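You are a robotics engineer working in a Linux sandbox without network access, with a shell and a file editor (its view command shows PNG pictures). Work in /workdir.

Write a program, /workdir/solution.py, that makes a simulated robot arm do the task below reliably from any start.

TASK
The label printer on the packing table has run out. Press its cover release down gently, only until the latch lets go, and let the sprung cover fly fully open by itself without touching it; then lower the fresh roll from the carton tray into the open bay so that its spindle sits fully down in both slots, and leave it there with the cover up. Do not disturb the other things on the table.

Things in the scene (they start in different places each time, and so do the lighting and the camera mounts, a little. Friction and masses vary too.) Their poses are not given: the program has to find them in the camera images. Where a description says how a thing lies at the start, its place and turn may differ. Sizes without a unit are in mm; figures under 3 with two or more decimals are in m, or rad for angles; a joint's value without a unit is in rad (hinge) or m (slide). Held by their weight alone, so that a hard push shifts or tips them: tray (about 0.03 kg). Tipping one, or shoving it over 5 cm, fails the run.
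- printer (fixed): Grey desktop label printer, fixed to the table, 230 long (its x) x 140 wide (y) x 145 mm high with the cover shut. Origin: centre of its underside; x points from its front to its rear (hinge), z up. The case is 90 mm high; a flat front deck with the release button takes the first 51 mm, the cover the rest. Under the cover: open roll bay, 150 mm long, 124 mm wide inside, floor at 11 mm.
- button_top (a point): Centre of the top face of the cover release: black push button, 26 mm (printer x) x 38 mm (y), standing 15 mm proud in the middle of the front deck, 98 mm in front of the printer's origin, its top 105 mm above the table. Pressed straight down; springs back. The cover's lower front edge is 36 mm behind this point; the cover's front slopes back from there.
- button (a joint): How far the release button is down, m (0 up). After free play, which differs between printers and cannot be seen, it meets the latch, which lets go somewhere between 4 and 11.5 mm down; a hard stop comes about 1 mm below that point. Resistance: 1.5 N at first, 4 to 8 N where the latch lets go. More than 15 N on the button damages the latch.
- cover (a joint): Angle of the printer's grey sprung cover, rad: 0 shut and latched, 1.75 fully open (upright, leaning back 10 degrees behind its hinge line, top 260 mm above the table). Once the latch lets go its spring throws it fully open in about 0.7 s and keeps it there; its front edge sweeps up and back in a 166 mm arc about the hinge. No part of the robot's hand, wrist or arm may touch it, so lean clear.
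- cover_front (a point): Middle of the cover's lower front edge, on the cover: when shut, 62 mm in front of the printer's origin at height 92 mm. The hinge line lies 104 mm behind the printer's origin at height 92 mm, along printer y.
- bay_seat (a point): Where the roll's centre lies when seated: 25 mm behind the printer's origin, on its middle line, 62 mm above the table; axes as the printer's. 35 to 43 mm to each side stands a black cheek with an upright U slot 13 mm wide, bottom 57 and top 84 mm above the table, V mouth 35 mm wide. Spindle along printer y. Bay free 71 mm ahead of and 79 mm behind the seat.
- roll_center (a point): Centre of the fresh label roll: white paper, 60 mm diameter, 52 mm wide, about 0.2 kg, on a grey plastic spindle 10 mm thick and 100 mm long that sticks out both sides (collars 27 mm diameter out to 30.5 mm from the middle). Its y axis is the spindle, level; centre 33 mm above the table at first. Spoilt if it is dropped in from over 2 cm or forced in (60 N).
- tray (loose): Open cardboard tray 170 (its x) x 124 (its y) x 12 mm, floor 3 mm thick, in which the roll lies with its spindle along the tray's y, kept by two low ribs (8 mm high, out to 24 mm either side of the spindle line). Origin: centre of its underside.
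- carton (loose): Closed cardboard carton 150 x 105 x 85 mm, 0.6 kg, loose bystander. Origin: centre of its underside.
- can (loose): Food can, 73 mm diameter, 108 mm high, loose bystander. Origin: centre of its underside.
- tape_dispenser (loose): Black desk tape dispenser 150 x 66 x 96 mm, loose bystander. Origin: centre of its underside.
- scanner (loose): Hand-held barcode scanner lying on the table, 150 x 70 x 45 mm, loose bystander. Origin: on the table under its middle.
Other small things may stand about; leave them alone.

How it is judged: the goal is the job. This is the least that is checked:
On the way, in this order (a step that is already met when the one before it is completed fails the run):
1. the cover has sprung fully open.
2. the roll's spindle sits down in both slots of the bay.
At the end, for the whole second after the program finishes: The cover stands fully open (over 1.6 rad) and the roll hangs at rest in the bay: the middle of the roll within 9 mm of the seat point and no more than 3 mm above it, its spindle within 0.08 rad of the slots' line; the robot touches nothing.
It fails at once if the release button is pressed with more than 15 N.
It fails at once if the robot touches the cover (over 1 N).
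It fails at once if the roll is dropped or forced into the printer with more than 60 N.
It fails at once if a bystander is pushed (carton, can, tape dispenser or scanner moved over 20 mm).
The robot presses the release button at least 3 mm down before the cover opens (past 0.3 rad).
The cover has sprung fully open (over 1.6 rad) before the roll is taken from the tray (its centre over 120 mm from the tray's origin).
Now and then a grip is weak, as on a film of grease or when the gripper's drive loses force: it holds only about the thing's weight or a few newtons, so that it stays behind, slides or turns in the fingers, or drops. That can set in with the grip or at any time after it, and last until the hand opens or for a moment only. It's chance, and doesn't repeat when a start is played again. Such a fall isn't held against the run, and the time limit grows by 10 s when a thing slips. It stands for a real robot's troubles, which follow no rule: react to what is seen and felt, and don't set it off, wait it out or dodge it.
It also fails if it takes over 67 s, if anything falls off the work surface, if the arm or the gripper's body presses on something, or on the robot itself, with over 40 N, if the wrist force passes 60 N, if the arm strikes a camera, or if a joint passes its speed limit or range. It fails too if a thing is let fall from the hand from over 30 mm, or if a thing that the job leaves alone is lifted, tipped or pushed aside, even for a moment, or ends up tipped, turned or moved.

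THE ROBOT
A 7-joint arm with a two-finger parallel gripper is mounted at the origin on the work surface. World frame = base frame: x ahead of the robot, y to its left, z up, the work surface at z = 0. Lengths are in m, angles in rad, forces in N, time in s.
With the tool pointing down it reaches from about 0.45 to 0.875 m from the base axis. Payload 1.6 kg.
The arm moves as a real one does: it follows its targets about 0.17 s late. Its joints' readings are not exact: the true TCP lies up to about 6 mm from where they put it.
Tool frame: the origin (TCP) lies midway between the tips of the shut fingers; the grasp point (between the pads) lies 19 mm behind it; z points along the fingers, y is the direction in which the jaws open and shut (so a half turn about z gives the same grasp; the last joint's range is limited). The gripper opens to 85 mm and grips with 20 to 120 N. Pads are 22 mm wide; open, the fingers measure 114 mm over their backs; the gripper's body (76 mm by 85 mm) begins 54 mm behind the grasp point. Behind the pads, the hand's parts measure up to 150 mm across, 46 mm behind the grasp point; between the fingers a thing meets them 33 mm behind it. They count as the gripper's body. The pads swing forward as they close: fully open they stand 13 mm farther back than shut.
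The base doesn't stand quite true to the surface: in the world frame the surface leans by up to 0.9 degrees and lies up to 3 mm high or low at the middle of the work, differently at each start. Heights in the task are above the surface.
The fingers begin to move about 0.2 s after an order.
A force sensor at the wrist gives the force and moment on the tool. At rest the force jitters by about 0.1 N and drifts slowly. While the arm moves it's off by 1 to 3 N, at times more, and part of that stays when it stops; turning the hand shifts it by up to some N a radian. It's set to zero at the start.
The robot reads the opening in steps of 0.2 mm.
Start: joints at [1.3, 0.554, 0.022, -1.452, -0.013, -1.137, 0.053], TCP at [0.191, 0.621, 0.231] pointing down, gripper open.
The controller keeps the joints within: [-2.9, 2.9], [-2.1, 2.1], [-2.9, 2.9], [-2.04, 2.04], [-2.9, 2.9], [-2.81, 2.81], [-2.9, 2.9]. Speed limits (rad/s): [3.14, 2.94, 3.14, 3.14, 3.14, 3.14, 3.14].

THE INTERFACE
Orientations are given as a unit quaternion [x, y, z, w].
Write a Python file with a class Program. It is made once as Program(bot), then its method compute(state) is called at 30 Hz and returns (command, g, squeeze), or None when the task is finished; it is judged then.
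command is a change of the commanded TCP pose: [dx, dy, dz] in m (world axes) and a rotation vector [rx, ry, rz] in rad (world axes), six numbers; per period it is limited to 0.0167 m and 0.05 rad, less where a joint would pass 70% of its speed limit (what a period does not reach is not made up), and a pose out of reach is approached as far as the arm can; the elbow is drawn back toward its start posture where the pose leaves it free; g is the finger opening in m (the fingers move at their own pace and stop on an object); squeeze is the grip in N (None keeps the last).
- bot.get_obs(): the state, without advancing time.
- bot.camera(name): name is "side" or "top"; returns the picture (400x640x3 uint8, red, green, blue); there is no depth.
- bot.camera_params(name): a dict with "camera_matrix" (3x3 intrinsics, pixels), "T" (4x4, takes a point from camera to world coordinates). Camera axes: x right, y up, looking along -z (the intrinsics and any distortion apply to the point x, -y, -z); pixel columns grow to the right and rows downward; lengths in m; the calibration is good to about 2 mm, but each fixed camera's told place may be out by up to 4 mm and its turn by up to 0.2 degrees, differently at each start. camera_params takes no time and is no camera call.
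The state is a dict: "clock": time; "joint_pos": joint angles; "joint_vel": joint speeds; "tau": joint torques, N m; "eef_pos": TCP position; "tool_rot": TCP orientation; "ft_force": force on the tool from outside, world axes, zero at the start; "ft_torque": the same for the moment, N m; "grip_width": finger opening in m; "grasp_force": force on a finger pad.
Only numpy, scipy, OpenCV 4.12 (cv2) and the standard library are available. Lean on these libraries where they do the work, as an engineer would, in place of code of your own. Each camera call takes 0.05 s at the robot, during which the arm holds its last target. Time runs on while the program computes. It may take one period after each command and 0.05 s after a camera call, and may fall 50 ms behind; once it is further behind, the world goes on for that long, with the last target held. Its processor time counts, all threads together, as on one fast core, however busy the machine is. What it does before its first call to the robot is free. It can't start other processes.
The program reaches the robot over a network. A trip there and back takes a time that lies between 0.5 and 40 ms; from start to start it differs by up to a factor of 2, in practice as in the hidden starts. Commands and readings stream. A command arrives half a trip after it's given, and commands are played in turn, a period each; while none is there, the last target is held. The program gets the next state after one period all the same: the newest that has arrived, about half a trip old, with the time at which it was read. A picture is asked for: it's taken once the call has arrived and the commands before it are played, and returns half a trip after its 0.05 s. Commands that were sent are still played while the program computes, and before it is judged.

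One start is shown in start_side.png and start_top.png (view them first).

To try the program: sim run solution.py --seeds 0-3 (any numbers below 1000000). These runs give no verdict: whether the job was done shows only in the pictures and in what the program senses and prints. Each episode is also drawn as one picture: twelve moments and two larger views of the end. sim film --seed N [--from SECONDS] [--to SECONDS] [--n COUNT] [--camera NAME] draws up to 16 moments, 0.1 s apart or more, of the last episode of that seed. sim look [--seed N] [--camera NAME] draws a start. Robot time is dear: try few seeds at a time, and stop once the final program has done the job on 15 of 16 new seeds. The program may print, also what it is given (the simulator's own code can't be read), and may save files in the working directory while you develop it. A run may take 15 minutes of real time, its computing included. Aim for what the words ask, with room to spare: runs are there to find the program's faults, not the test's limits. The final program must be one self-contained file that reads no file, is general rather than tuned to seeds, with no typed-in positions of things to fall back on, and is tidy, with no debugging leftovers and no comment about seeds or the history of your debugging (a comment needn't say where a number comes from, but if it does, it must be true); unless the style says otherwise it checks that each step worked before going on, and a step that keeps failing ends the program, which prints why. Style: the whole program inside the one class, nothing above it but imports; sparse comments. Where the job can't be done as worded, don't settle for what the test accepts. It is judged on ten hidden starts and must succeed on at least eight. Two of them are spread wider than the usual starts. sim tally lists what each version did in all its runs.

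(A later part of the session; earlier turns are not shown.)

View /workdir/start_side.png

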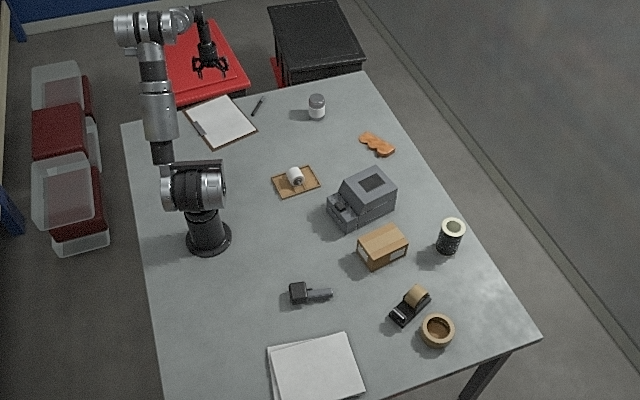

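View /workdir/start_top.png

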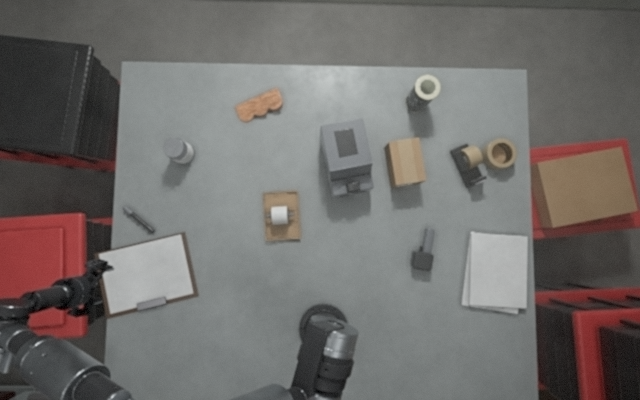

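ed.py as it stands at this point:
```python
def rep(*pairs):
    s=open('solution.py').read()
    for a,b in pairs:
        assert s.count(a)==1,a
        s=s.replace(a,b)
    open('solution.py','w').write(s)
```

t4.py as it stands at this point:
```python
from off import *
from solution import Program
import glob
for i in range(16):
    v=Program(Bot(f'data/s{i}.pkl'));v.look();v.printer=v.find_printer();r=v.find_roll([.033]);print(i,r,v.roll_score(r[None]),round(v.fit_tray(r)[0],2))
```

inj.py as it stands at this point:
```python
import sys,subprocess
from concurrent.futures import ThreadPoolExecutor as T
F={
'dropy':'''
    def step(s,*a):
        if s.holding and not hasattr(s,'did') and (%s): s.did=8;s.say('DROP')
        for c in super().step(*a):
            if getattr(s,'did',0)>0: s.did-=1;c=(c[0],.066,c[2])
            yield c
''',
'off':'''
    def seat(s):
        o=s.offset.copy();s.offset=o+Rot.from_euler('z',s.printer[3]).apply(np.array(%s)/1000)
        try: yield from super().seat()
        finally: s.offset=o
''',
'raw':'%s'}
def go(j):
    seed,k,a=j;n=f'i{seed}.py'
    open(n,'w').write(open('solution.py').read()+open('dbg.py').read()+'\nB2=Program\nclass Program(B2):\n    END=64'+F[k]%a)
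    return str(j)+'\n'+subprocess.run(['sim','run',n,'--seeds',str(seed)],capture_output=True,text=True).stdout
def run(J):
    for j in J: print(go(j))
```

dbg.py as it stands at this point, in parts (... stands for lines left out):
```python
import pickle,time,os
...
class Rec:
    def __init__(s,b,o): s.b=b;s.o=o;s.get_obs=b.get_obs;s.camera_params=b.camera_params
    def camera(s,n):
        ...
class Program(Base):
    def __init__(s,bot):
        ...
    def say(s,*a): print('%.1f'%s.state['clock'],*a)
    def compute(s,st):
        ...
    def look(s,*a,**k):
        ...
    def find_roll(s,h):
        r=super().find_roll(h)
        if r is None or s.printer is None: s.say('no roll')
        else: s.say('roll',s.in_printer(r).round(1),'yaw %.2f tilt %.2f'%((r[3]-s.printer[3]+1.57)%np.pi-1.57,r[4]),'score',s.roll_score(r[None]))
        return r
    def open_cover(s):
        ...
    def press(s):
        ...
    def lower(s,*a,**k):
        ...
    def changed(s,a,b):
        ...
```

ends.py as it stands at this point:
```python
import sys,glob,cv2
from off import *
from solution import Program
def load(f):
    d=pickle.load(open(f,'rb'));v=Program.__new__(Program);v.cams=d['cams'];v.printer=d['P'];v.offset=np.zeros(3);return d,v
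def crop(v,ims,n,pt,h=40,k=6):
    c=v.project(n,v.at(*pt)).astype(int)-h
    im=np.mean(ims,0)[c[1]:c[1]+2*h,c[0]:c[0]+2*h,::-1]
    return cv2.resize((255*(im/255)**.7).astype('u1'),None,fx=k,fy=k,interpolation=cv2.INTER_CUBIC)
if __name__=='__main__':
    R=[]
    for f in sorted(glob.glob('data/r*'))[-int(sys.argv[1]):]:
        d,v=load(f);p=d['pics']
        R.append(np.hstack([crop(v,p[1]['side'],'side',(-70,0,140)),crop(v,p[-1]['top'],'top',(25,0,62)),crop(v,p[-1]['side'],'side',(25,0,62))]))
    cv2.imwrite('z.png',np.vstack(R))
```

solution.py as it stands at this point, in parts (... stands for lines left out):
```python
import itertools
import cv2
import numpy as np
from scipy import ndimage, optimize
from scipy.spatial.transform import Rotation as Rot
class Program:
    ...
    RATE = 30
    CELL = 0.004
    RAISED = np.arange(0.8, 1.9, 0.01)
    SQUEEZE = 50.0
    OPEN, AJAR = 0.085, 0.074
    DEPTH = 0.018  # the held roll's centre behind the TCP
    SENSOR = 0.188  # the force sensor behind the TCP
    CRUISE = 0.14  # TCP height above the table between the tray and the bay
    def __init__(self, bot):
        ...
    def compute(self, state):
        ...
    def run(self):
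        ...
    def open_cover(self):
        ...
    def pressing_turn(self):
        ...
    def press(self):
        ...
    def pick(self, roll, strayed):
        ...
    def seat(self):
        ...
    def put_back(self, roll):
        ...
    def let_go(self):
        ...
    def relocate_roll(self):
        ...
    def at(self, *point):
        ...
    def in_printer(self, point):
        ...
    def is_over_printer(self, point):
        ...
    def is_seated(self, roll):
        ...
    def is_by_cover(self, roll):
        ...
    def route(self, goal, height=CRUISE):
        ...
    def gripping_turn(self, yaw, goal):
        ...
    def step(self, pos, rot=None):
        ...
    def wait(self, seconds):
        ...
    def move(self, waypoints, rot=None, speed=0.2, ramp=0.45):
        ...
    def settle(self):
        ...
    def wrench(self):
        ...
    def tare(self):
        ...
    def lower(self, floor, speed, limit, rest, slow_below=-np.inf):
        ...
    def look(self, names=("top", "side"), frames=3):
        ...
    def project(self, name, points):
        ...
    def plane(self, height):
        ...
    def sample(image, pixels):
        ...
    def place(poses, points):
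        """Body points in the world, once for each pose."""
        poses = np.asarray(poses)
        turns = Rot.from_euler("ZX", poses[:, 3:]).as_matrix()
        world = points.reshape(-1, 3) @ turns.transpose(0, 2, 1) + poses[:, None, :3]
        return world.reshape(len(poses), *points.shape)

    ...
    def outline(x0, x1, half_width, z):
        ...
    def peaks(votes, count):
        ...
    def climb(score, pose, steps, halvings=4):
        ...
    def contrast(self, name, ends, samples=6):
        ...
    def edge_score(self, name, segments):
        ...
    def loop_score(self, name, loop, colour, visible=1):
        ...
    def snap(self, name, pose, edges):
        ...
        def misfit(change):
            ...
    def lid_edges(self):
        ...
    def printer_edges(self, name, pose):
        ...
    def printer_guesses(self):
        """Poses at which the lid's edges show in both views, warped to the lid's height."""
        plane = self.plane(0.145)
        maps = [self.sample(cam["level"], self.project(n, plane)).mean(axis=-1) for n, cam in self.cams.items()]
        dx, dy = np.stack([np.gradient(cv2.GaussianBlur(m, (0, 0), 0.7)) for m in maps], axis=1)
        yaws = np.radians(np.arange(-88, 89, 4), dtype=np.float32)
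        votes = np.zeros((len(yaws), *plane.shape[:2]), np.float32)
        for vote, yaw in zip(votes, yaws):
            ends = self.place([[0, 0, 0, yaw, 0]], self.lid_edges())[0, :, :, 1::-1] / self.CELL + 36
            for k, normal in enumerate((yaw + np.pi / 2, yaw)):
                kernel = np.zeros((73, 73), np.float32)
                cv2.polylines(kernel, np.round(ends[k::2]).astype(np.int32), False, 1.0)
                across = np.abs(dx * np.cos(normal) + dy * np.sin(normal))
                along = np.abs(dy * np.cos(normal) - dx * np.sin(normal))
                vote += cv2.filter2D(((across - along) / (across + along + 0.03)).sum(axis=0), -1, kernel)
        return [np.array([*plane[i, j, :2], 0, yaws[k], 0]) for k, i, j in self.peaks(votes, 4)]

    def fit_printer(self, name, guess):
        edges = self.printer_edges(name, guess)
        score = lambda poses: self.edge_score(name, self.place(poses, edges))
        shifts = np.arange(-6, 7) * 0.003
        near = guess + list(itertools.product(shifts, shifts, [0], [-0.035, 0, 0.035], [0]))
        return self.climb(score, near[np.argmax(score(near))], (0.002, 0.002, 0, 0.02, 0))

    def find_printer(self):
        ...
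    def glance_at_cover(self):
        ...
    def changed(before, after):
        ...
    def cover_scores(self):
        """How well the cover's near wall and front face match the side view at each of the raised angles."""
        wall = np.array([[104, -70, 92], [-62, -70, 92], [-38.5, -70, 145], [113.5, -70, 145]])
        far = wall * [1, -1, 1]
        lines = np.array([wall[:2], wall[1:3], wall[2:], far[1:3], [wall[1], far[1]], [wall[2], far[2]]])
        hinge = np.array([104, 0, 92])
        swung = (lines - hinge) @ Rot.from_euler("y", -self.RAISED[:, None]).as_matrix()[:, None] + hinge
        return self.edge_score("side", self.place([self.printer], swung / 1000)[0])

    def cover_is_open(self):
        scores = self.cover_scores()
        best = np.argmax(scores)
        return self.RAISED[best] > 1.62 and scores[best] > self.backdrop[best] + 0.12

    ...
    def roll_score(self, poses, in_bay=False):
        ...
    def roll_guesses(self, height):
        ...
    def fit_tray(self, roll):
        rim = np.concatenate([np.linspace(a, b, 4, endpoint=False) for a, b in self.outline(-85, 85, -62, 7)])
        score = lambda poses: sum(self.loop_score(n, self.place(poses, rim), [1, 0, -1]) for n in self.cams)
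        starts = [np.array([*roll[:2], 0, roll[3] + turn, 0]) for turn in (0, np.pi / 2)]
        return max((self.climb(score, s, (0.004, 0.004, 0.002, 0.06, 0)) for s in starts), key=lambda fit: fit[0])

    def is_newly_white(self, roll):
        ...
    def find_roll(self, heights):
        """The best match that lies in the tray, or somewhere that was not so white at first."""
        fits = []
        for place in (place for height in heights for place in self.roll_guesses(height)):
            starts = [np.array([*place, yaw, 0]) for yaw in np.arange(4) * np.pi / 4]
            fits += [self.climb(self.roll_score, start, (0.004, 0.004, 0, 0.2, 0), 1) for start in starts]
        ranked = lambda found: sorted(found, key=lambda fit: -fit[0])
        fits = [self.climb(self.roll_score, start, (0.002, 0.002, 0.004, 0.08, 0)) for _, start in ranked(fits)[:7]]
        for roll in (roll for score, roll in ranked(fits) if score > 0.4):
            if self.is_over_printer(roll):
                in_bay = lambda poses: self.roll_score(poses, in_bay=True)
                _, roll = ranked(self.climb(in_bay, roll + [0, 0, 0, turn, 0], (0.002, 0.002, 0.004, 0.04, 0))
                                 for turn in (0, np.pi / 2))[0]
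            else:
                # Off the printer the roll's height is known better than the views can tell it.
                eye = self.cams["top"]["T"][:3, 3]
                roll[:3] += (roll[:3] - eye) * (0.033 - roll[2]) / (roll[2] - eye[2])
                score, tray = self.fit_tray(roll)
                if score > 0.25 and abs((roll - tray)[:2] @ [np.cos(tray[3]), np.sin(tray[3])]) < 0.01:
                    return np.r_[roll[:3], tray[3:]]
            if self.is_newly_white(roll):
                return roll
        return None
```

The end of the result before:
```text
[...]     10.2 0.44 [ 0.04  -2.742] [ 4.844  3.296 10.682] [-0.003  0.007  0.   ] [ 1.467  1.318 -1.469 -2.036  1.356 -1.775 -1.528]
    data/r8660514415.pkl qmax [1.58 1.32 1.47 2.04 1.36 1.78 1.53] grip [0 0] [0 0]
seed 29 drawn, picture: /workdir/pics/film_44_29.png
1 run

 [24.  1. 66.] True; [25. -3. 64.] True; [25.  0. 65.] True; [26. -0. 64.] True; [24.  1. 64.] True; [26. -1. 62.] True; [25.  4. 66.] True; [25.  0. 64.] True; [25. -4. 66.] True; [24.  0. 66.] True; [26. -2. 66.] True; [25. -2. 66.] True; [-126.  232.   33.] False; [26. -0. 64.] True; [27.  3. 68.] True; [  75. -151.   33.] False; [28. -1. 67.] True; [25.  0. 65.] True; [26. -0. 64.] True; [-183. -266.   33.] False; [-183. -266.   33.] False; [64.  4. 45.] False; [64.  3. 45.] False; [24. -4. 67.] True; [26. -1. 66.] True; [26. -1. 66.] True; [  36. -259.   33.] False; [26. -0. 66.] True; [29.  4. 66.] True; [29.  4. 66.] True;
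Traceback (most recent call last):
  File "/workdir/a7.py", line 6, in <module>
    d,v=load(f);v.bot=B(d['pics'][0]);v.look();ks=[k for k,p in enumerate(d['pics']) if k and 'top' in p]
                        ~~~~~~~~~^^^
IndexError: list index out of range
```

```bash
cd /workdir; sed -n 1,300p solution.py; awk 'length>120' solution.py; wc -l solution.py
```

```text
import itertools

import cv2
import numpy as np
from scipy import ndimage, optimize
from scipy.spatial.transform import Rotation as Rot


class Program:
    """Opens the label printer by its cover release and loads the fresh roll.

    A pose is (x, y, z, yaw, tilt about the body's x). Model dimensions are in mm, all else in m.
    The steps are generators that yield one command a period and raise RuntimeError when they fail.
    """

    RATE = 30
    CELL = 0.004
    RAISED = np.arange(0.8, 1.9, 0.01)
    SQUEEZE = 50.0
    OPEN, AJAR = 0.085, 0.074
    DEPTH = 0.018  # the held roll's centre behind the TCP
    SENSOR = 0.188  # the force sensor behind the TCP
    CRUISE = 0.14  # TCP height above the table between the tray and the bay

    def __init__(self, bot):
        self.bot = bot
        self.cams = {n: dict(bot.camera_params(n), shift=np.zeros(2)) for n in ("top", "side")}
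        self.state = bot.get_obs()
        self.pos, self.rot = np.array(self.state["eef_pos"]), Rot.from_quat(self.state["tool_rot"])
        self.home = self.pos
        self.opening = self.OPEN
        self.holding = False
        self.printer = None
        self.backdrop = None  # the raised cover's scores while it is still shut
        # From where the cameras see a point to where the arm finds it; the button gives the height.
        self.offset = np.array([0.0035, 0, 0])
        self.job = self.run()

    def compute(self, state):
        self.state = state
        try:
            return next(self.job, None)
        except RuntimeError as error:
            print(f"Stopped: {error}.")
            return None

    # The job

    def run(self):
        for _ in range(3):
            self.look()
            self.printer = self.find_printer()
            roll = None if self.printer is None else self.find_roll([0.033])
            if roll is not None:
                break
        else:
            raise RuntimeError(f"cannot find the {'printer' if self.printer is None else 'roll'}")
        self.backdrop = self.cover_scores()
        yield from self.open_cover()
        in_tray = roll[:2]
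        for _ in range(4):
            felt_seated = False
            try:
                yield from self.pick(roll, strayed=np.linalg.norm(roll[:2] - in_tray) > 0.03)
                yield from self.seat()
                felt_seated = True
            except RuntimeError as error:
                print(f"Setback: {error}.")
                if self.holding:
                    yield from self.put_back(roll)
            yield from self.let_go()
            if felt_seated and self.state["clock"] > 59:
                print("Done: the roll was felt to seat; there is no time left to look at it.")
                return
            roll = yield from self.relocate_roll()
            if not self.cover_is_open():
                raise RuntimeError("the cover no longer stands open")
            if self.is_seated(roll):
                print("Done: the roll is seated and the cover is up.")
                return
            if self.is_by_cover(roll):
                raise RuntimeError("the roll lies too near the cover to be picked up")
        raise RuntimeError("the roll is not seated after four tries")

    def open_cover(self):
        self.opening = 0.0
        rot = self.pressing_turn()
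        above = self.at(-99, 0, 220)
        midway = (self.pos + above) / 2
        midway[:2] *= 0.55 / np.linalg.norm(midway[:2])
        yield from self.move([midway, above], rot, 0.4)
        for aim in (-99, -94, -104):
            yield from self.move([self.at(aim, 0, 120)], rot, 0.2)
            yield from self.settle()
            yield from self.press()
            yield from self.move([self.at(aim - 3, 0, 125)], speed=0.1)
            yield from self.move([self.at(-105, 0, 165)], Rot.from_euler("ZX", [self.printer[3], np.pi]))
            for _ in range(3):
                yield from self.wait(0.15)
                self.look(["side"])
                if self.cover_is_open():
                    return
            print("Setback: the cover has not opened.")
        raise RuntimeError("the cover does not open")

    def pressing_turn(self):
        """Lean away from the cover as far as the elbow allows; close to the base, lean sideways."""
        back, aside = np.mgrid[-0.04:0.25:0.02, -0.4:0.41:0.1].reshape(2, -1)
        turns = Rot.from_euler("z", self.printer[3]) * Rot.from_euler("YX", np.c_[-back, np.pi + aside])
        shoulder, wrist = [0, 0, 0.281], self.at(-98, 0, 95) - turns.apply([0, 0, 0.309])
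        cramp = np.maximum(0.465 - np.linalg.norm(wrist - shoulder, axis=1), 0)
        return turns[int(np.argmax(back + 3 * np.minimum(back, 0) - np.abs(aside) / 2 - 30 * cramp))]

    def press(self):
        """Ease the button down until the cover is seen to move."""
        rest = yield from self.tare()
        floor = self.at(0, 0, 94)[2]
        while self.wrench()[2] - rest[2] < 0.8:
            if self.pos[2] < floor:
                return
            yield from self.step(self.pos - [0, 0, 0.008 / self.RATE])
        top = self.state["eef_pos"][2]
        view = self.glance_at_cover()
        for tick in itertools.count(1):
            force = self.wrench()[2] - rest[2]
            if force > 10 or top - self.pos[2] > 0.015:
                break
            if tick % 3 == 0:
                before, view = view, self.glance_at_cover()
                if self.changed(before, view) > 0.03:  # hold still: a freed cover keeps moving
                    yield from self.wait(0.07)
                    view = self.glance_at_cover()
                    if self.changed(before, view) > 0.12:
                        break
            yield from self.step(self.pos - [0, 0, (0.004 if force < 2.7 else 0.0025) / self.RATE])
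        tip_corner = np.abs(self.rot.as_matrix()[2, :2]) @ [0.011, 0.007]
        self.offset[2] = np.clip(top - tip_corner - 0.105, -0.009, 0.009)

    def pick(self, roll, strayed):
        """Grip the roll across its diameter; feel the way down to one that has left its place."""
        grasp = roll[:3] + self.offset - [0, 0, self.DEPTH]
        self.opening = self.AJAR if self.is_over_printer(roll) else self.OPEN
        yield from self.move(self.route(grasp), self.gripping_turn(roll[3], grasp), 0.35)
        yield from self.move([[*grasp[:2], max(grasp[2] + 0.045, 0.11 * strayed)]], speed=0.25)
        yield from self.settle()
        rest = yield from self.tare()
        yield from self.lower(grasp[2], 0.016 if strayed else 0.035, 5.0, rest)
        if self.pos[2] > grasp[2] + 0.005:
            raise RuntimeError("the hand met something on its way down to the roll")
        self.opening = 0.0
        yield from self.wait(0.7)
        self.holding = True
        yield from self.move([self.pos + [0, 0, 0.02]], speed=0.08)
        if self.state["grasp_force"] < self.SQUEEZE / 2:
            raise RuntimeError("the grip is weak")

    def seat(self):
        """Lower the roll into the bay, stepping aside from whatever it meets above the slots' bottom."""
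        seat = self.at(25, 0, 62) - [0, 0, self.DEPTH]
        axes = Rot.from_euler("z", self.printer[3])
        yield from self.move(self.route(seat), self.gripping_turn(self.printer[3], seat), 0.25)
        yield from self.move([seat + [0, 0, 0.06]], speed=0.12)
        yield from self.settle()
        rest = yield from self.tare()
        shove = twist = last_turn = 0
        for _ in range(12):
            load = yield from self.lower(seat[2] - 0.012, 0.009, 2.0, rest, slow_below=seat[2] + 0.006)
            if load is None:
                raise RuntimeError("the spindle found no slots")
            (fx, fy, fz), (mx, _, mz) = axes.inv().apply(load.reshape(2, 3))
            height = self.pos[2] - seat[2]
            last_shove, shove = shove, np.sign(fx) * (abs(fx) > (0.35 if height > 0.004 else 1.0) * fz)
            last_twist, twist = twist, np.sign(mz) * (abs(mz) > 0.035)
            flipped = shove * last_shove < 0
            dx = dy = turn = 0
            if abs(fy) > 0.8 * max(abs(fx), fz):  # rubbing along a cheek
                dy, shove = 0.003 * np.sign(fy), 0
            elif abs(mz) > 0.04 * abs(fx) + 0.05 or (flipped and twist * last_twist > 0):  # spindle askew
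                turn = last_turn = twist * (0.025 if twist * last_turn < 0 else 0.05)
                dx, shove = 0.0012 * shove * flipped, 0
            elif height < 0.016 and not shove:
                return
            elif height > 0.034 or not shove or (height > 0.016 and flipped):  # paper or collar on a cheek
                cheek = np.sign(mx - (self.SENSOR - self.DEPTH) * fy)
                dy, shove = -cheek * (0.009 if height > 0.034 else 0.005), 0
            else:  # spindle on a flank of the V
                dx = shove * (0.0012 if flipped else 0.0024)
            yield from self.step(self.pos + [0, 0, 0.0025])
            aside = self.pos + axes.apply([dx, dy, 0])
            yield from self.move([aside], Rot.from_euler("z", turn) * self.rot, 0.05, ramp=0.2)
            yield from self.wait(0.25)
        raise RuntimeError("the spindle will not go down into the slots")

    def put_back(self, roll):
        grasp = roll[:3] + self.offset - [0, 0, self.DEPTH]
        try:
            if np.linalg.norm((self.pos - grasp)[:2]) > 0.001:
                yield from self.move(self.route(grasp), self.gripping_turn(roll[3], grasp), 0.25)
            yield from self.move([grasp + [0, 0, 0.02]], speed=0.2)
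            yield from self.settle()
            rest = yield from self.tare()
            yield from self.lower(grasp[2] - 0.005, 0.01, 2.0, rest)
        except RuntimeError:
            if self.holding:
                raise

    def let_go(self):
        if self.holding:
            self.holding, self.opening = False, self.AJAR
            yield from self.wait(0.7)
        yield from self.move([[*self.pos[:2], max(self.pos[2], 0.125)]], speed=0.15)

    def relocate_roll(self):
        """Take the arm out of the cameras' way and return the roll's pose once it lies still."""
        swing = np.arctan2(self.home[1], self.home[0]) - np.arctan2(self.pos[1], self.pos[0])
        yield from self.move(self.route(self.home, self.home[2]), Rot.from_euler("z", swing) * self.rot, 0.42)
        yield from self.settle()
        before = None
        for _ in range(12):
            self.look(frames=2)
            roll = self.find_roll([0.033, 0.065, 0.105])
            if roll is not None:
                if self.is_seated(roll) or (before is not None and np.linalg.norm((roll - before)[:2]) < 0.002):
                    return roll
            before = roll
            yield from self.wait(0.1)
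        raise RuntimeError("cannot find the roll lying still")

    # Places and paths

    def at(self, *point):
        """Where the arm finds a point given in the printer's frame, in mm."""
        return self.place([self.printer], np.array(point) / 1000)[0] + self.offset

    def in_printer(self, point):
        return 1000 * Rot.from_euler("z", -self.printer[3]).apply(point[:3] - self.printer[:3])

    def is_over_printer(self, point):
        return np.all(np.abs(self.in_printer(point)[:2]) < [115, 70])

    def is_seated(self, roll):
        near = np.all(np.abs(self.in_printer(roll) - [25, 0, 62]) < [6, 8, 10])
        return near and abs(np.sin(roll[3] - self.printer[3])) < 0.12

    def is_by_cover(self, roll):
        """Whether a hand that grips the roll would reach into the open cover."""
        hand = [self.in_printer(p) for p in self.place([roll], self.outline(-75, 75, 22, 0)[:, 0])[0]]
        return any(106 < x < 200 and abs(y) < 76 for x, y, _ in hand)

    def route(self, goal, height=CRUISE):
        """Up, then across in front of the open cover to a point above the goal."""
        (x0, y0, _), (x1, y1, _) = self.in_printer(self.pos), self.in_printer(goal)
        corners = [(min(x0, 18), y0), (min(x1, 18), y1), (x1, y1)]
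        if min(y0, y1) < -100 and max(y0, y1) > 100:  # a straight line would pass too near the base
            corners.insert(1, (0, 0))
        return [self.at(x0, y0, 1000 * self.CRUISE)] + [self.at(x, y, 1000 * height) for x, y in corners]

    def gripping_turn(self, yaw, goal):
        """Hand down with the jaws along yaw, by the shorter way that keeps the last joint in range."""
        heading = self.rot.as_euler("ZYX")[0]
        swing = np.arctan2(goal[1], goal[0]) - np.arctan2(self.pos[1], self.pos[0])
        turn = (yaw - heading) % np.pi - np.pi / 2
        last_joint = self.state["joint_pos"][6] + swing - turn
        if abs(last_joint) > 2.5:
            turn += np.pi
        return Rot.from_euler("ZX", [heading + turn, np.pi])

    # Motion and touch

    def step(self, pos, rot=None):
        rot = self.rot if rot is None else rot
        command = np.r_[pos - self.pos, (rot * self.rot.inv()).as_rotvec()]
        self.pos, self.rot = pos, rot
        yield command, self.opening, self.SQUEEZE
        if self.holding and self.state["grip_width"] < 0.05:
            self.holding, self.opening = False, self.AJAR
            raise RuntimeError("the roll is not in the hand")

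    def wait(self, seconds):
        for _ in range(round(seconds * self.RATE)):
            yield from self.step(self.pos)

    def move(self, waypoints, rot=None, speed=0.2, ramp=0.45):
        """Follow the waypoints with rounded corners, turning to rot on the way."""
        start, points = self.rot, np.array([self.pos, *waypoints])
        turn = np.zeros(3) if rot is None else (rot * start.inv()).as_rotvec()
        along = np.r_[0, np.cumsum(np.linalg.norm(np.diff(points, axis=0), axis=1) + 1e-9)]
        share = np.linspace(0, 1, 2 + int(self.RATE * max(along[-1] / speed, np.linalg.norm(turn) / 1.1)))
        path = np.column_stack([np.interp(share * along[-1], along, p) for p in points.T] + [share])
        half = int(ramp * self.RATE / 2)
        window = np.hanning(2 * half + 3)
        path = ndimage.convolve1d(np.pad(path, ((half, half), (0, 0)), "edge"), window / window.sum(), axis=0)
        for row in path[1:]:
            yield from self.step(row[:3], Rot.from_rotvec(row[3] * turn) * start)

    def settle(self):
        """Let the arm catch up, and make up whatever the controller left out."""
        pos, rot = self.pos, self.rot
        for _ in range(3):
            yield from self.wait(0.25)
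575 solution.py
```

```bash
cd /workdir; python3 - <<'E'
from ed import rep
rep(('''0.001:
                yield from self.move(self.route(grasp)''','''0.001:
                yield from self.move(self.route(grasp)[:1], speed=0.1)
                yield from self.move(self.route(grasp)'''),
("(x, y, z, yaw, tilt about the body's x). Model dimensions are in mm, all else in m.","(x, y, z, yaw). Lengths written as whole numbers are in mm, the others in m.".replace("Lengths written as whole numbers are in mm, the others in m.","Outlines and places on the printer are in mm, all else in m.")),
('Rot.from_euler("ZX", poses[:, 3:])','Rot.from_euler("z", poses[:, 3:])'),
("np.eye(5)","np.eye(4)"),("[[0, 0, 0, yaw, 0]]","[[0, 0, 0, yaw]]"),("yaws[k], 0])","yaws[k]])"),("0.035], [0]))","0.035]))"),
("0, 0.02, 0))","0, 0.02))"),("roll[3] + turn, 0])","roll[3] + turn])"),("0.06, 0))","0.06))"),("[*place, yaw, 0]","[*place, yaw]"),
("0.2, 0), 1)","0.2), 1)"),("0.08, 0))","0.08))"),("[0, 0, 0, turn, 0], (0.002, 0.002, 0.004, 0.04, 0))","[0, 0, 0, turn], (0.002, 0.002, 0.004, 0.04))"),("tray[3:]]","tray[3]]"))
E
python3 t4.py | head -4 && sim run solution.py --seeds 100-115 | grep -v drawn
```

```text
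0 [ 0.5169 -0.1619  0.033   0.6575] [0.8618] 0.57
1 [ 0.5431 -0.2098  0.033   2.8687] [0.8285] 0.52
2 [ 0.5281 -0.2984  0.033   2.8437] [0.8058] 0.52
3 [ 0.5722 -0.3527  0.033  -0.0825] [1.0208] 0.53
seed 100: ran (36.6 s, 1.73 s of it while the program computed)
  peaks (forces smoothed over 0.04 s; joint_speed as a share of its limit): {'wrist_N': 7.45, 'joint_speed': 0.49}
  printed:
    Done: the roll is seated and the cover is up.
seed 101: ran (40.33 s, 1.05 s of it while the program computed)
  peaks (forces smoothed over 0.04 s; joint_speed as a share of its limit): {'wrist_N': 12.41, 'joint_speed': 0.21}
  printed:
    Setback: the cover has not opened.
    Setback: the cover has not opened.
    Setback: the cover has not opened.
    Stopped: the cover does not open.
seed 102: ran (35.26 s, 0.99 s of it while the program computed)
  peaks (forces smoothed over 0.04 s; joint_speed as a share of its limit): {'wrist_N': 11.56, 'joint_speed': 0.3}
  printed:
    Done: the roll is seated and the cover is up.
seed 103: ran (35.75 s, 1.95 s of it while the program computed)
  peaks (forces smoothed over 0.04 s; joint_speed as a share of its limit): {'wrist_N': 12.99, 'joint_speed': 0.3}
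  printed:
    Done: the roll is seated and the cover is up.
seed 104: ran (42.47 s, 0.99 s of it while the program computed)
  peaks (forces smoothed over 0.04 s; joint_speed as a share of its limit): {'wrist_N': 7.98, 'joint_speed': 0.47}
  printed:
    Done: the roll is seated and the cover is up.
seed 105: ran (36.27 s, 1.25 s of it while the program computed)
  peaks (forces smoothed over 0.04 s; joint_speed as a share of its limit): {'wrist_N': 7.45, 'joint_speed': 0.25}
  printed:
    Done: the roll is seated and the cover is up.
seed 106: ran (40.16 s, 1.31 s of it while the program computed)
  peaks (forces smoothed over 0.04 s; joint_speed as a share of its limit): {'wrist_N': 11.2, 'joint_speed': 0.25}
  printed:
    Done: the roll is seated and the cover is up.
seed 107: ran (41.28 s, 1.42 s of it while the program computed)
  peaks (forces smoothed over 0.04 s; joint_speed as a share of its limit): {'wrist_N': 9.83, 'joint_speed': 0.41}
  printed:
    Done: the roll is seated and the cover is up.
seed 108: ran (34.35 s, 1.4 s of it while the program computed)
  peaks (forces smoothed over 0.04 s; joint_speed as a share of its limit): {'wrist_N': 9.6, 'joint_speed': 0.23}
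  printed:
    Done: the roll is seated and the cover is up.
seed 109: ran (35.6 s, 1.43 s of it while the program computed)
  peaks (forces smoothed over 0.04 s; joint_speed as a share of its limit): {'wrist_N': 7.82, 'joint_speed': 0.44}
  printed:
    Done: the roll is seated and the cover is up.
seed 110: ran (42.85 s, 1.72 s of it while the program computed)
  peaks (forces smoothed over 0.04 s; joint_speed as a share of its limit): {'wrist_N': 7.73, 'joint_speed': 0.44}
  printed:
    Done: the roll is seated and the cover is up.
seed 111: ran (37.17 s, 1.5 s of it while the program computed)
  peaks (forces smoothed over 0.04 s; joint_speed as a share of its limit): {'wrist_N': 7.11, 'joint_speed': 0.46}
  printed:
    Done: the roll is seated and the cover is up.
seed 112: ran (37.21 s, 1.38 s of it while the program computed)
  peaks (forces smoothed over 0.04 s; joint_speed as a share of its limit): {'wrist_N': 14.5, 'joint_speed': 0.33}
  printed:
    Done: the roll is seated and the cover is up.
seed 113: ran (37.24 s, 1.4 s of it while the program computed)
  peaks (forces smoothed over 0.04 s; joint_speed as a share of its limit): {'wrist_N': 13.51, 'joint_speed': 0.4}
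  printed:
    Done: the roll is seated and the cover is up.
seed 114: ran (38.3 s, 1.51 s of it while the program computed)
  peaks (forces smoothed over 0.04 s; joint_speed as a share of its limit): {'wrist_N': 9.4, 'joint_speed': 0.46}
  printed:
    Done: the roll is seated and the cover is up.
seed 115: ran (39.46 s, 1.44 s of it while the program computed)
  peaks (forces smoothed over 0.04 s; joint_speed as a share of its limit): {'wrist_N': 14.91, 'joint_speed': 0.46}
  printed:
    Done: the roll is seated and the cover is up.
16 run
```

```bash
cd /workdir; sed -i "s/ tilt %.2f'%((r\[3\]-s.printer\[3\]+1.57)%np.pi-1.57,r\[4\])/'%((r[3]-s.printer[3]+1.57)%np.pi-1.57)/" dbg.py; python3 - <<'E'
from inj import *
run([(101,'raw','\n    END=16\n')])
E
cat > a8.py <<'E'
from ends import *
import os
class B:
    def __init__(s,p):s.p=p;s.i=0
    def camera(s,n):s.i+=1;return s.p[n][s.i%len(s.p[n])]
T=[]
f=sorted(glob.glob('data/r*'),key=os.path.getmtime)[-1]
d,v=load(f)
for k in(0,1):
    v.bot=B(d['pics'][k]);v.look(['side']);es=Program.edge_score
    def spy(n,seg): v.seg=seg;return es(v,n,seg)
    v.edge_score=spy;s=v.cover_scores();print(s[::3].round(2),v.RAISED[s.argmax()])
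    im=crop(v,d['pics'][k]['side'],'side',(60,0,150),55,7);c=v.project('side',v.at(60,0,150)).astype(int)-55
    for a,col in((95,(0,255,0)),(s.argmax(),(0,0,255))):cv2.polylines(im,np.round((v.project('side',v.seg[a])-c+.5)*7-.5).astype(np.int32),False,col)
    T.append(im)
cv2.imwrite('z.png',np.hstack(T))
E
python3 a8.py
```

View /workdir/z.png

```text
(101, 'raw', '\n    END=16\n')
seed 101: ran (17.36 s, 0.95 s of it while the program computed)
  peaks (forces smoothed over 0.04 s; joint_speed as a share of its limit): {'wrist_N': 7.74, 'joint_speed': 0.21}
  printed:
    0.0 roll [  -2.1 -284.3   33. ] yaw 0.17 score [0.892]
    13.4 pressed from 5.9 P [ 0.544 -0.008  0.062] rise 0.1 z 94.6 lean [0.    3.142] chg [0.    0.002] [0.023 0.354 0.435]
    Setback: the cover has not opened.
    data/r9024518884.pkl qmax [1.3  0.55 0.49 2.01 0.35 1.14 0.36] grip [0 0] [0 0]
seed 101 drawn, picture: /workdir/pics/film_61_101.png
1 run

[0.27 0.2  0.06 0.08 0.05 0.08 0.14 0.16 0.19 0.18 0.2  0.23 0.39 0.34 0.24 0.19 0.16 0.23 0.23 0.23 0.21 0.21 0.19 0.19 0.18 0.2  0.18 0.23 0.2  0.17 0.2
 0.16 0.19 0.19 0.2  0.2  0.22] 1.1700000000000004
[0.24 0.22 0.2  0.2  0.2  0.22 0.19 0.2  0.17 0.15 0.24 0.19 0.22 0.22 0.23 0.26 0.27 0.23 0.35 0.38 0.31 0.43 0.45 0.32 0.34 0.39 0.33 0.24 0.28 0.37 0.39
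 0.38 0.28 0.28 0.21 0.13 0.16] 1.4500000000000006
```

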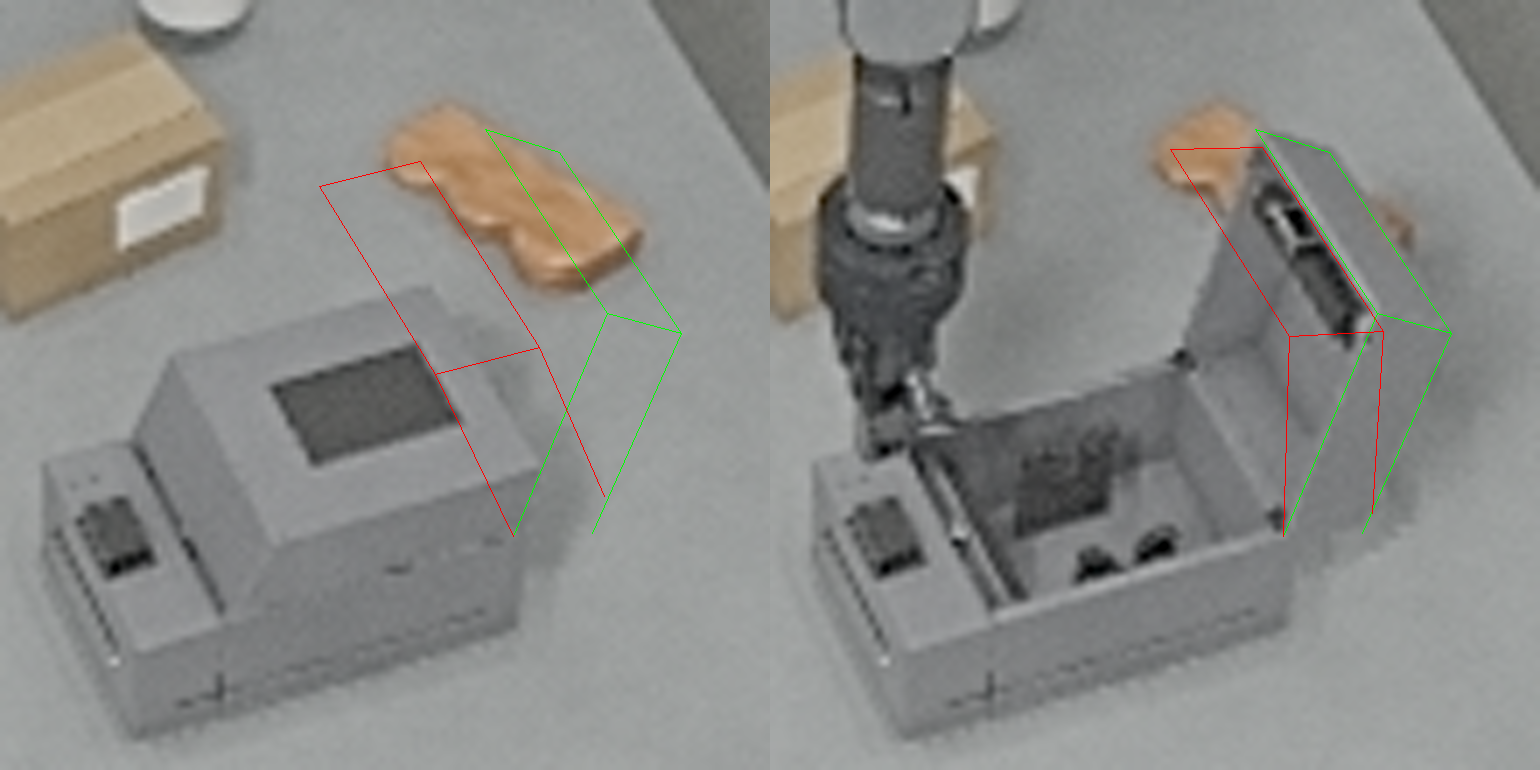

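```bash
cd /workdir; cat > a9.py <<'E'
from ends import *
import copy
from scipy.spatial.transform import Rotation as Rot
class B:
    def __init__(s,p):s.p=p;s.i=0
    def camera(s,n):s.i+=1;return s.p[n][s.i%len(s.p[n])]
A=Program.RAISED;V=[]
for f in sorted(glob.glob('data/r*')):
    r=[]
    for k in(0,1,-1):
        d,v=load(f)
        if not d['pics']:break
        v.bot=B(d['pics'][k]);v.look(['side'],2 if k<0 else 3);r.append(v)
    if r:V.append(r)
def sc(v,extra,soft,n):
    wall = np.array([[104, -70, 92], [-62, -70, 92], [-38.5, -70, 145], [113.5, -70, 145]]);far=wall*[1,-1,1]
    lines=np.array([wall[:2], wall[1:3], wall[2:], far[1:3], [wall[1], far[1]], [wall[2], far[2]]]+[far[:2]]*extra)
    h=np.array([104,0,92]);sw=(lines-h)@Rot.from_euler('y',-A[:,None]).as_matrix()[:,None]+h
    sl,L=v.contrast('side',v.project('side',v.place([v.printer],sw/1000)[0]),16);s=np.sqrt((sl**2).mean(-1))
    from scipy import ndimage
    s=ndimage.maximum_filter1d(s,n,axis=0)
    return np.average(s/(s+soft),axis=-1,weights=L)
for c in [(e,s,n) for e in(0,1) for s in(.05,.015) for n in(1,5,9)]:
    M=[];G=[];an=[]
    for r in V:
        b=sc(r[0],*c)
        for v in r[1:]:
            s=sc(v,*c);k=np.where(A>1.62,s,0).argmax();M.append(s[k]-s[A<=1.62].max());G.append(s[k]-b[k]);an.append(A[k])
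    print(c,np.sort(M)[:6].round(2),np.sort(G)[:4].round(2),round(min(an),2),round(max(an),2),len(M))
E
python3 a9.py
```

```text
Traceback (most recent call last):
  File "/workdir/a9.py", line 26, in <module>
    b=sc(r[0],*c)
  File "/workdir/a9.py", line 19, in sc
    sl,L=v.contrast('side',v.project('side',v.place([v.printer],sw/1000)[0]),16);s=np.sqrt((sl**2).mean(-1))
                                            ~~~~~~~^^^^^^^^^^^^^^^^^^^^^
  File "/workdir/solution.py", line 362, in place
    turns = Rot.from_euler("z", poses[:, 3:]).as_matrix()
            ~~~~~~~~~~~~~~^^^^^^^^^^^^^^^^^^^
  File "scipy/spatial/transform/_rotation.pyx", line 1428, in scipy.spatial.transform._rotation.Rotation.from_euler
  File "scipy/spatial/transform/_rotation.pyx", line 533, in scipy.spatial.transform._rotation._format_angles
ValueError: Expected `angles` parameter to have shape (N, 1), got (1, 2).
```

```bash
cd /workdir; sed -i "s/v.printer=d\['P'\]/v.printer=d['P'][:4]/" ends.py; python3 a9.py
```

```text
(0, 0.05, 1) [-0.22 -0.18 -0.01 -0.01  0.09  0.1 ] [0.02 0.05 0.21 0.22] 1.68 1.82 52
(0, 0.05, 5) [-0.25 -0.23  0.    0.01  0.08  0.09] [0.03 0.04 0.24 0.24] 1.68 1.82 52
(0, 0.05, 9) [-0.26 -0.24 -0.02 -0.02  0.05  0.06] [0.03 0.03 0.26 0.26] 1.69 1.81 52
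(0, 0.015, 1) [-0.29 -0.25 -0.04 -0.04  0.08  0.08] [0.04 0.12 0.2  0.21] 1.68 1.83 52
(0, 0.015, 5) [-0.34 -0.3  -0.04 -0.03  0.03  0.04] [0.06 0.1  0.22 0.23] 1.68 1.82 52
(0, 0.015, 9) [-0.34 -0.31 -0.06 -0.05  0.01  0.02] [0.06 0.07 0.22 0.23] 1.69 1.81 52
(1, 0.05, 1) [-0.17 -0.14  0.06  0.06  0.16  0.16] [0.03 0.04 0.25 0.25] 1.69 1.85 52
(1, 0.05, 5) [-0.2  -0.18  0.07  0.07  0.15  0.15] [0.04 0.04 0.28 0.28] 1.69 1.82 52
(1, 0.05, 9) [-0.2  -0.2   0.06  0.07  0.13  0.13] [0.04 0.04 0.3  0.3 ] 1.69 1.81 52
(1, 0.015, 1) [-0.21 -0.18  0.02  0.03  0.1   0.1 ] [0.07 0.12 0.22 0.23] 1.69 1.82 52
(1, 0.015, 5) [-0.25 -0.24  0.03  0.03  0.09  0.09] [0.08 0.1  0.25 0.26] 1.69 1.82 52
(1, 0.015, 9) [-0.26 -0.25  0.01  0.02  0.07  0.07] [0.08 0.09 0.25 0.26] 1.69 1.81 52
```

```bash
cd /workdir; python3 - <<'E'
from ed import rep
rep(("wall[2:], far[1:3],","wall[2:], far[:2], far[1:3],"),
("the cover's near wall and front face match","the cover's edges match"),
('''        best = np.argmax(scores)
        return self.RAISED[best] > 1.62 and scores[best] > self.backdrop[best] + 0.12
''','''        best = np.argmax(scores * (self.RAISED > 1.62))
        return scores[best] > max(0.85 * scores.max(), self.backdrop[best] + 0.12)
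'''))
E
sim run solution.py --seeds 101 | grep -v drawn; sim run solution.py --seeds 200-215 | grep -v drawn | grep -v printed; sim tally | tail -4
python3 - <<'E'
import cv2,glob,numpy as np
T=[]
for s in range(200,216):
    im=cv2.imread(glob.glob(f'pics/film_*_{s}.png')[0]);T.append(np.hstack([im[740:1000,150:490],im[800:1060,840:1100]]))
cv2.imwrite('z.png',np.vstack([np.hstack((T+[0*T[0]]*2)[i*3:i*3+3]) for i in range(6)]))
E
```

View /workdir/z.png

```text
seed 101: ran (39.2 s, 1.72 s of it while the program computed)
  peaks (forces smoothed over 0.04 s; joint_speed as a share of its limit): {'wrist_N': 7.55, 'joint_speed': 0.25}
  printed:
    Done: the roll is seated and the cover is up.
1 run
seed 200: ran (37.83 s, 1.27 s of it while the program computed)
  peaks (forces smoothed over 0.04 s; joint_speed as a share of its limit): {'wrist_N': 6.94, 'joint_speed': 0.39}
    Done: the roll is seated and the cover is up.
seed 201: ran (36.74 s, 1.55 s of it while the program computed)
  peaks (forces smoothed over 0.04 s; joint_speed as a share of its limit): {'wrist_N': 12.74, 'joint_speed': 0.24}
    Done: the roll is seated and the cover is up.
seed 202: ran (37.85 s, 1.55 s of it while the program computed)
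  peaks (forces smoothed over 0.04 s; joint_speed as a share of its limit): {'wrist_N': 10.37, 'joint_speed': 0.21}
    Done: the roll is seated and the cover is up.
seed 203: ran (35.95 s, 1.76 s of it while the program computed)
  peaks (forces smoothed over 0.04 s; joint_speed as a share of its limit): {'wrist_N': 10.14, 'joint_speed': 0.46}
    Done: the roll is seated and the cover is up.
seed 204: ran (39.12 s, 1.36 s of it while the program computed)
  peaks (forces smoothed over 0.04 s; joint_speed as a share of its limit): {'wrist_N': 7.72, 'joint_speed': 0.39}
    Done: the roll is seated and the cover is up.
seed 205: ran (36.42 s, 1.55 s of it while the program computed)
  peaks (forces smoothed over 0.04 s; joint_speed as a share of its limit): {'wrist_N': 11.38, 'joint_speed': 0.35}
    Done: the roll is seated and the cover is up.
seed 206: ran (37.97 s, 1.87 s of it while the program computed)
  peaks (forces smoothed over 0.04 s; joint_speed as a share of its limit): {'wrist_N': 8.51, 'joint_speed': 0.37}
    Done: the roll is seated and the cover is up.
seed 207: ran (38.34 s, 1.51 s of it while the program computed)
  peaks (forces smoothed over 0.04 s; joint_speed as a share of its limit): {'wrist_N': 11.68, 'joint_speed': 0.34}
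    Done: the roll is seated and the cover is up.
seed 208: ran (36.39 s, 1.41 s of it while the program computed)
  peaks (forces smoothed over 0.04 s; joint_speed as a share of its limit): {'wrist_N': 7.31, 'joint_speed': 0.34}
    Done: the roll is seated and the cover is up.
seed 209: ran (37.67 s, 1.6 s of it while the program computed)
  peaks (forces smoothed over 0.04 s; joint_speed as a share of its limit): {'wrist_N': 7.63, 'joint_speed': 0.27}
    Done: the roll is seated and the cover is up.
seed 210: ran (36.9 s, 1.53 s of it while the program computed)
  peaks (forces smoothed over 0.04 s; joint_speed as a share of its limit): {'wrist_N': 6.57, 'joint_speed': 0.34}
    Done: the roll is seated and the cover is up.
seed 211: ran (39.93 s, 1.46 s of it while the program computed)
  peaks (forces smoothed over 0.04 s; joint_speed as a share of its limit): {'wrist_N': 9.98, 'joint_speed': 0.33}
    Done: the roll is seated and the cover is up.
seed 212: ran (37.64 s, 1.2 s of it while the program computed)
  peaks (forces smoothed over 0.04 s; joint_speed as a share of its limit): {'wrist_N': 7.47, 'joint_speed': 0.35}
    Done: the roll is seated and the cover is up.
seed 213: ran (38.44 s, 1.83 s of it while the program computed)
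  peaks (forces smoothed over 0.04 s; joint_speed as a share of its limit): {'wrist_N': 12.47, 'joint_speed': 0.27}
    Done: the roll is seated and the cover is up.
seed 214: ran (37.01 s, 1.8 s of it while the program computed)
  peaks (forces smoothed over 0.04 s; joint_speed as a share of its limit): {'wrist_N': 16.74, 'joint_speed': 0.44}
    Done: the roll is seated and the cover is up.
seed 215: ran (37.09 s, 1.02 s of it while the program computed)
  peaks (forces smoothed over 0.04 s; joint_speed as a share of its limit): {'wrist_N': 11.1, 'joint_speed': 0.37}
    Done: the roll is seated and the cover is up.
16 run
version 21, i29.py: 1 runs, on seeds 29; peak wrist force 1 N, highest fall 0 mm, largest shift of a thing to be left alone 0 mm
version 22, solution.py: 16 runs, on seeds 100-115; peak wrist force 15 N, highest fall 0 mm, largest shift of a thing to be left alone 8 mm
version 23, i101.py: 1 runs, on seeds 101; peak wrist force 8 N, highest fall 0 mm, largest shift of a thing to be left alone 0 mm
version 24, solution.py as it stands: 17 runs, on seeds 101,200-215; peak wrist force 17 N, highest fall 0 mm, largest shift of a thing to be left alone 7 mm
```

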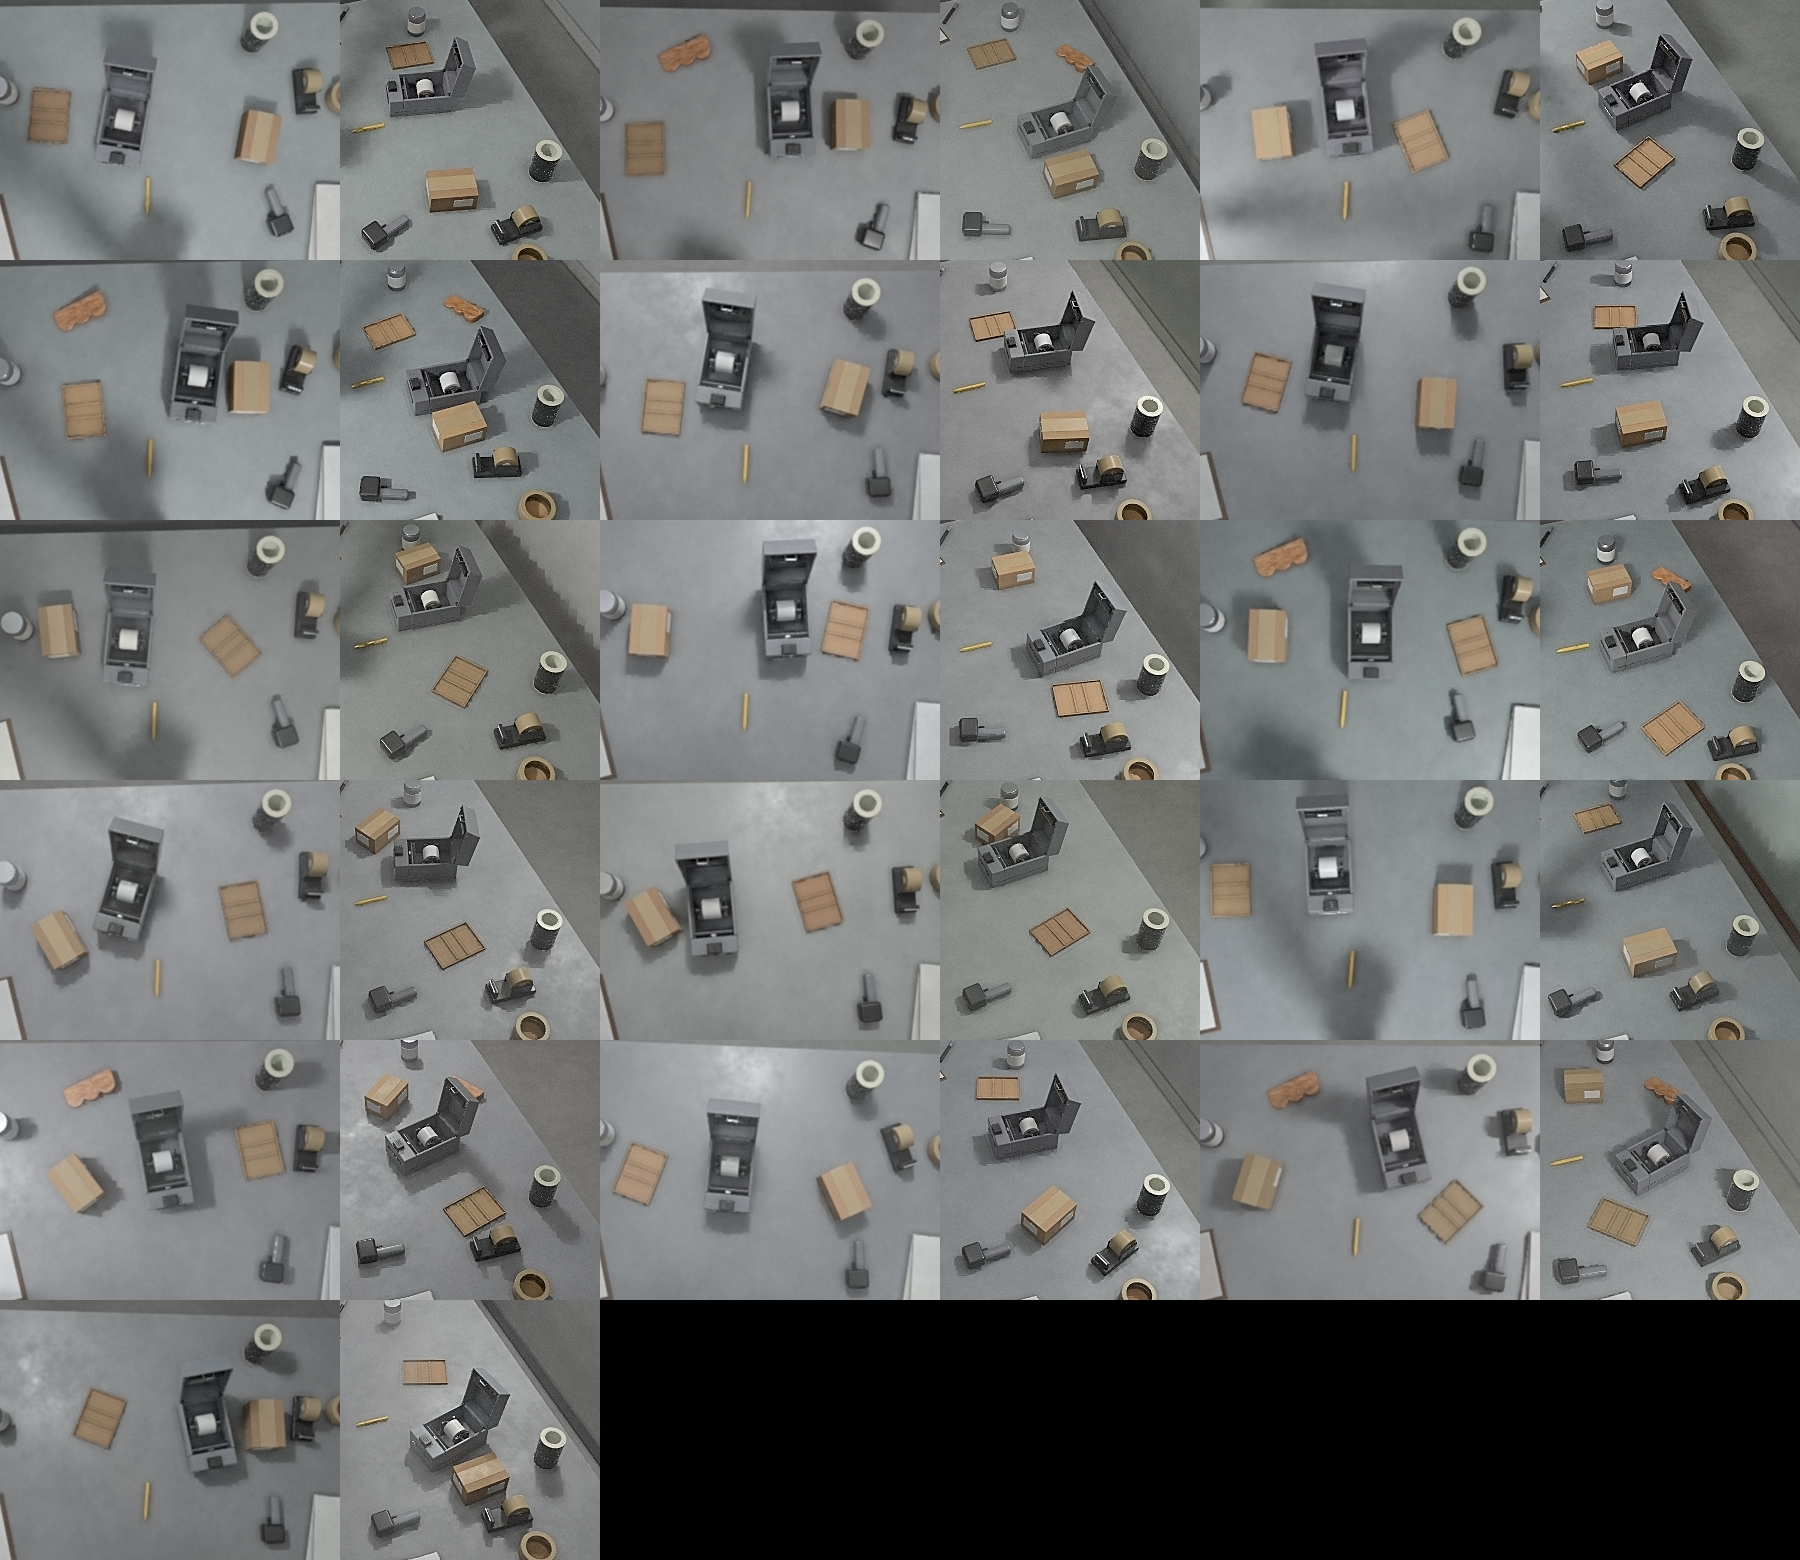

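```bash
cd /workdir; cat solution.py dbg.py > d.py; sim run d.py --seeds 214 | grep -v drawn; python3 - <<'E'
from ends import *
import os
d,v=load(sorted(glob.glob('data/r*'),key=os.path.getmtime)[-1]);l=max(d['log'],key=lambda l:np.linalg.norm(l['ft_force']));print(l['clock'],l['ft_force'],l['eef_pos'],l['grip_width'])
E
mkdir -p dev; for f in *.py m_*.png z.png data; do [ $f = solution.py ] || mv $f dev/; done; rm -rf __pycache__; ls; grep -n '#\|print(\|open(' solution.py
```

```text
seed 214: ran (36.62 s, 1.41 s of it while the program computed)
  peaks (forces smoothed over 0.04 s; joint_speed as a share of its limit): {'wrist_N': 16.78, 'joint_speed': 0.44}
  printed:
    0.0 roll [-223.4 -117.5   33. ] yaw -1.02 score [0.954]
    13.4 pressed from 6.2 P [ 0.587 -0.106  0.249] rise 0.5 z 96.3 lean [-0.22   3.142] chg [0. 0.] [0.    0.199 0.389]
    14.9 open; button peak 8.0
    29.8 touch (23.0) [-0.   0.   3.9] [-0.59  0.79  4.42  0.08  0.13 -0.02]
    34.6 roll [26.7 -2.1 66. ] yaw -0.02 score [0.938]
    Done: the roll is seated and the cover is up.
    data/r9447356636.pkl qmax [1.3  0.73 0.46 2.   0.55 1.14 2.09] grip [49.8 58.3] [54.2 58.4]
1 run
19.0 [ 0.0472  2.7645 22.7261] [ 0.403  -0.2747  0.0152] 0.058449999999999995
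dev
pics
solution.py
start_side.png
start_top.png
21:    DEPTH = 0.018  # the held roll's centre behind the TCP
22:    SENSOR = 0.188  # the force sensor behind the TCP
23:    CRUISE = 0.14  # TCP height above the table between the tray and the bay
34:        self.backdrop = None  # the raised cover's scores while it is still shut
35:        # From where the cameras see a point to where the arm finds it; the button gives the height.
44:            print(f"Stopped: {error}.")
47:    # The job
68:                print(f"Setback: {error}.")
73:                print("Done: the roll was felt to seat; there is no time left to look at it.")
76:            if not self.cover_is_open():
79:                print("Done: the roll is seated and the cover is up.")
101:                if self.cover_is_open():
103:            print("Setback: the cover has not opened.")
130:                if self.changed(before, view) > 0.03:  # hold still: a freed cover keeps moving
176:            if abs(fy) > 0.8 * max(abs(fx), fz):  # rubbing along a cheek
178:            elif abs(mz) > 0.04 * abs(fx) + 0.05 or (flipped and twist * last_twist > 0):  # spindle askew
183:            elif height > 0.034 or not shove or (height > 0.016 and flipped):  # paper or collar on a cheek
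186:            else:  # spindle on a flank of the V
230:    # Places and paths
255:        if min(y0, y1) < -100 and max(y0, y1) > 100:  # a straight line would pass too near the base
269:    # Motion and touch
334:    # Cameras and model fitting
432:    # Seeing the printer
506:    def cover_is_open(self):
511:    # Seeing the roll
528:            if in_bay and name == "side":  # a cheek hides the near end
568:                # Off the printer the roll's height is known better than the views can tell it.
```

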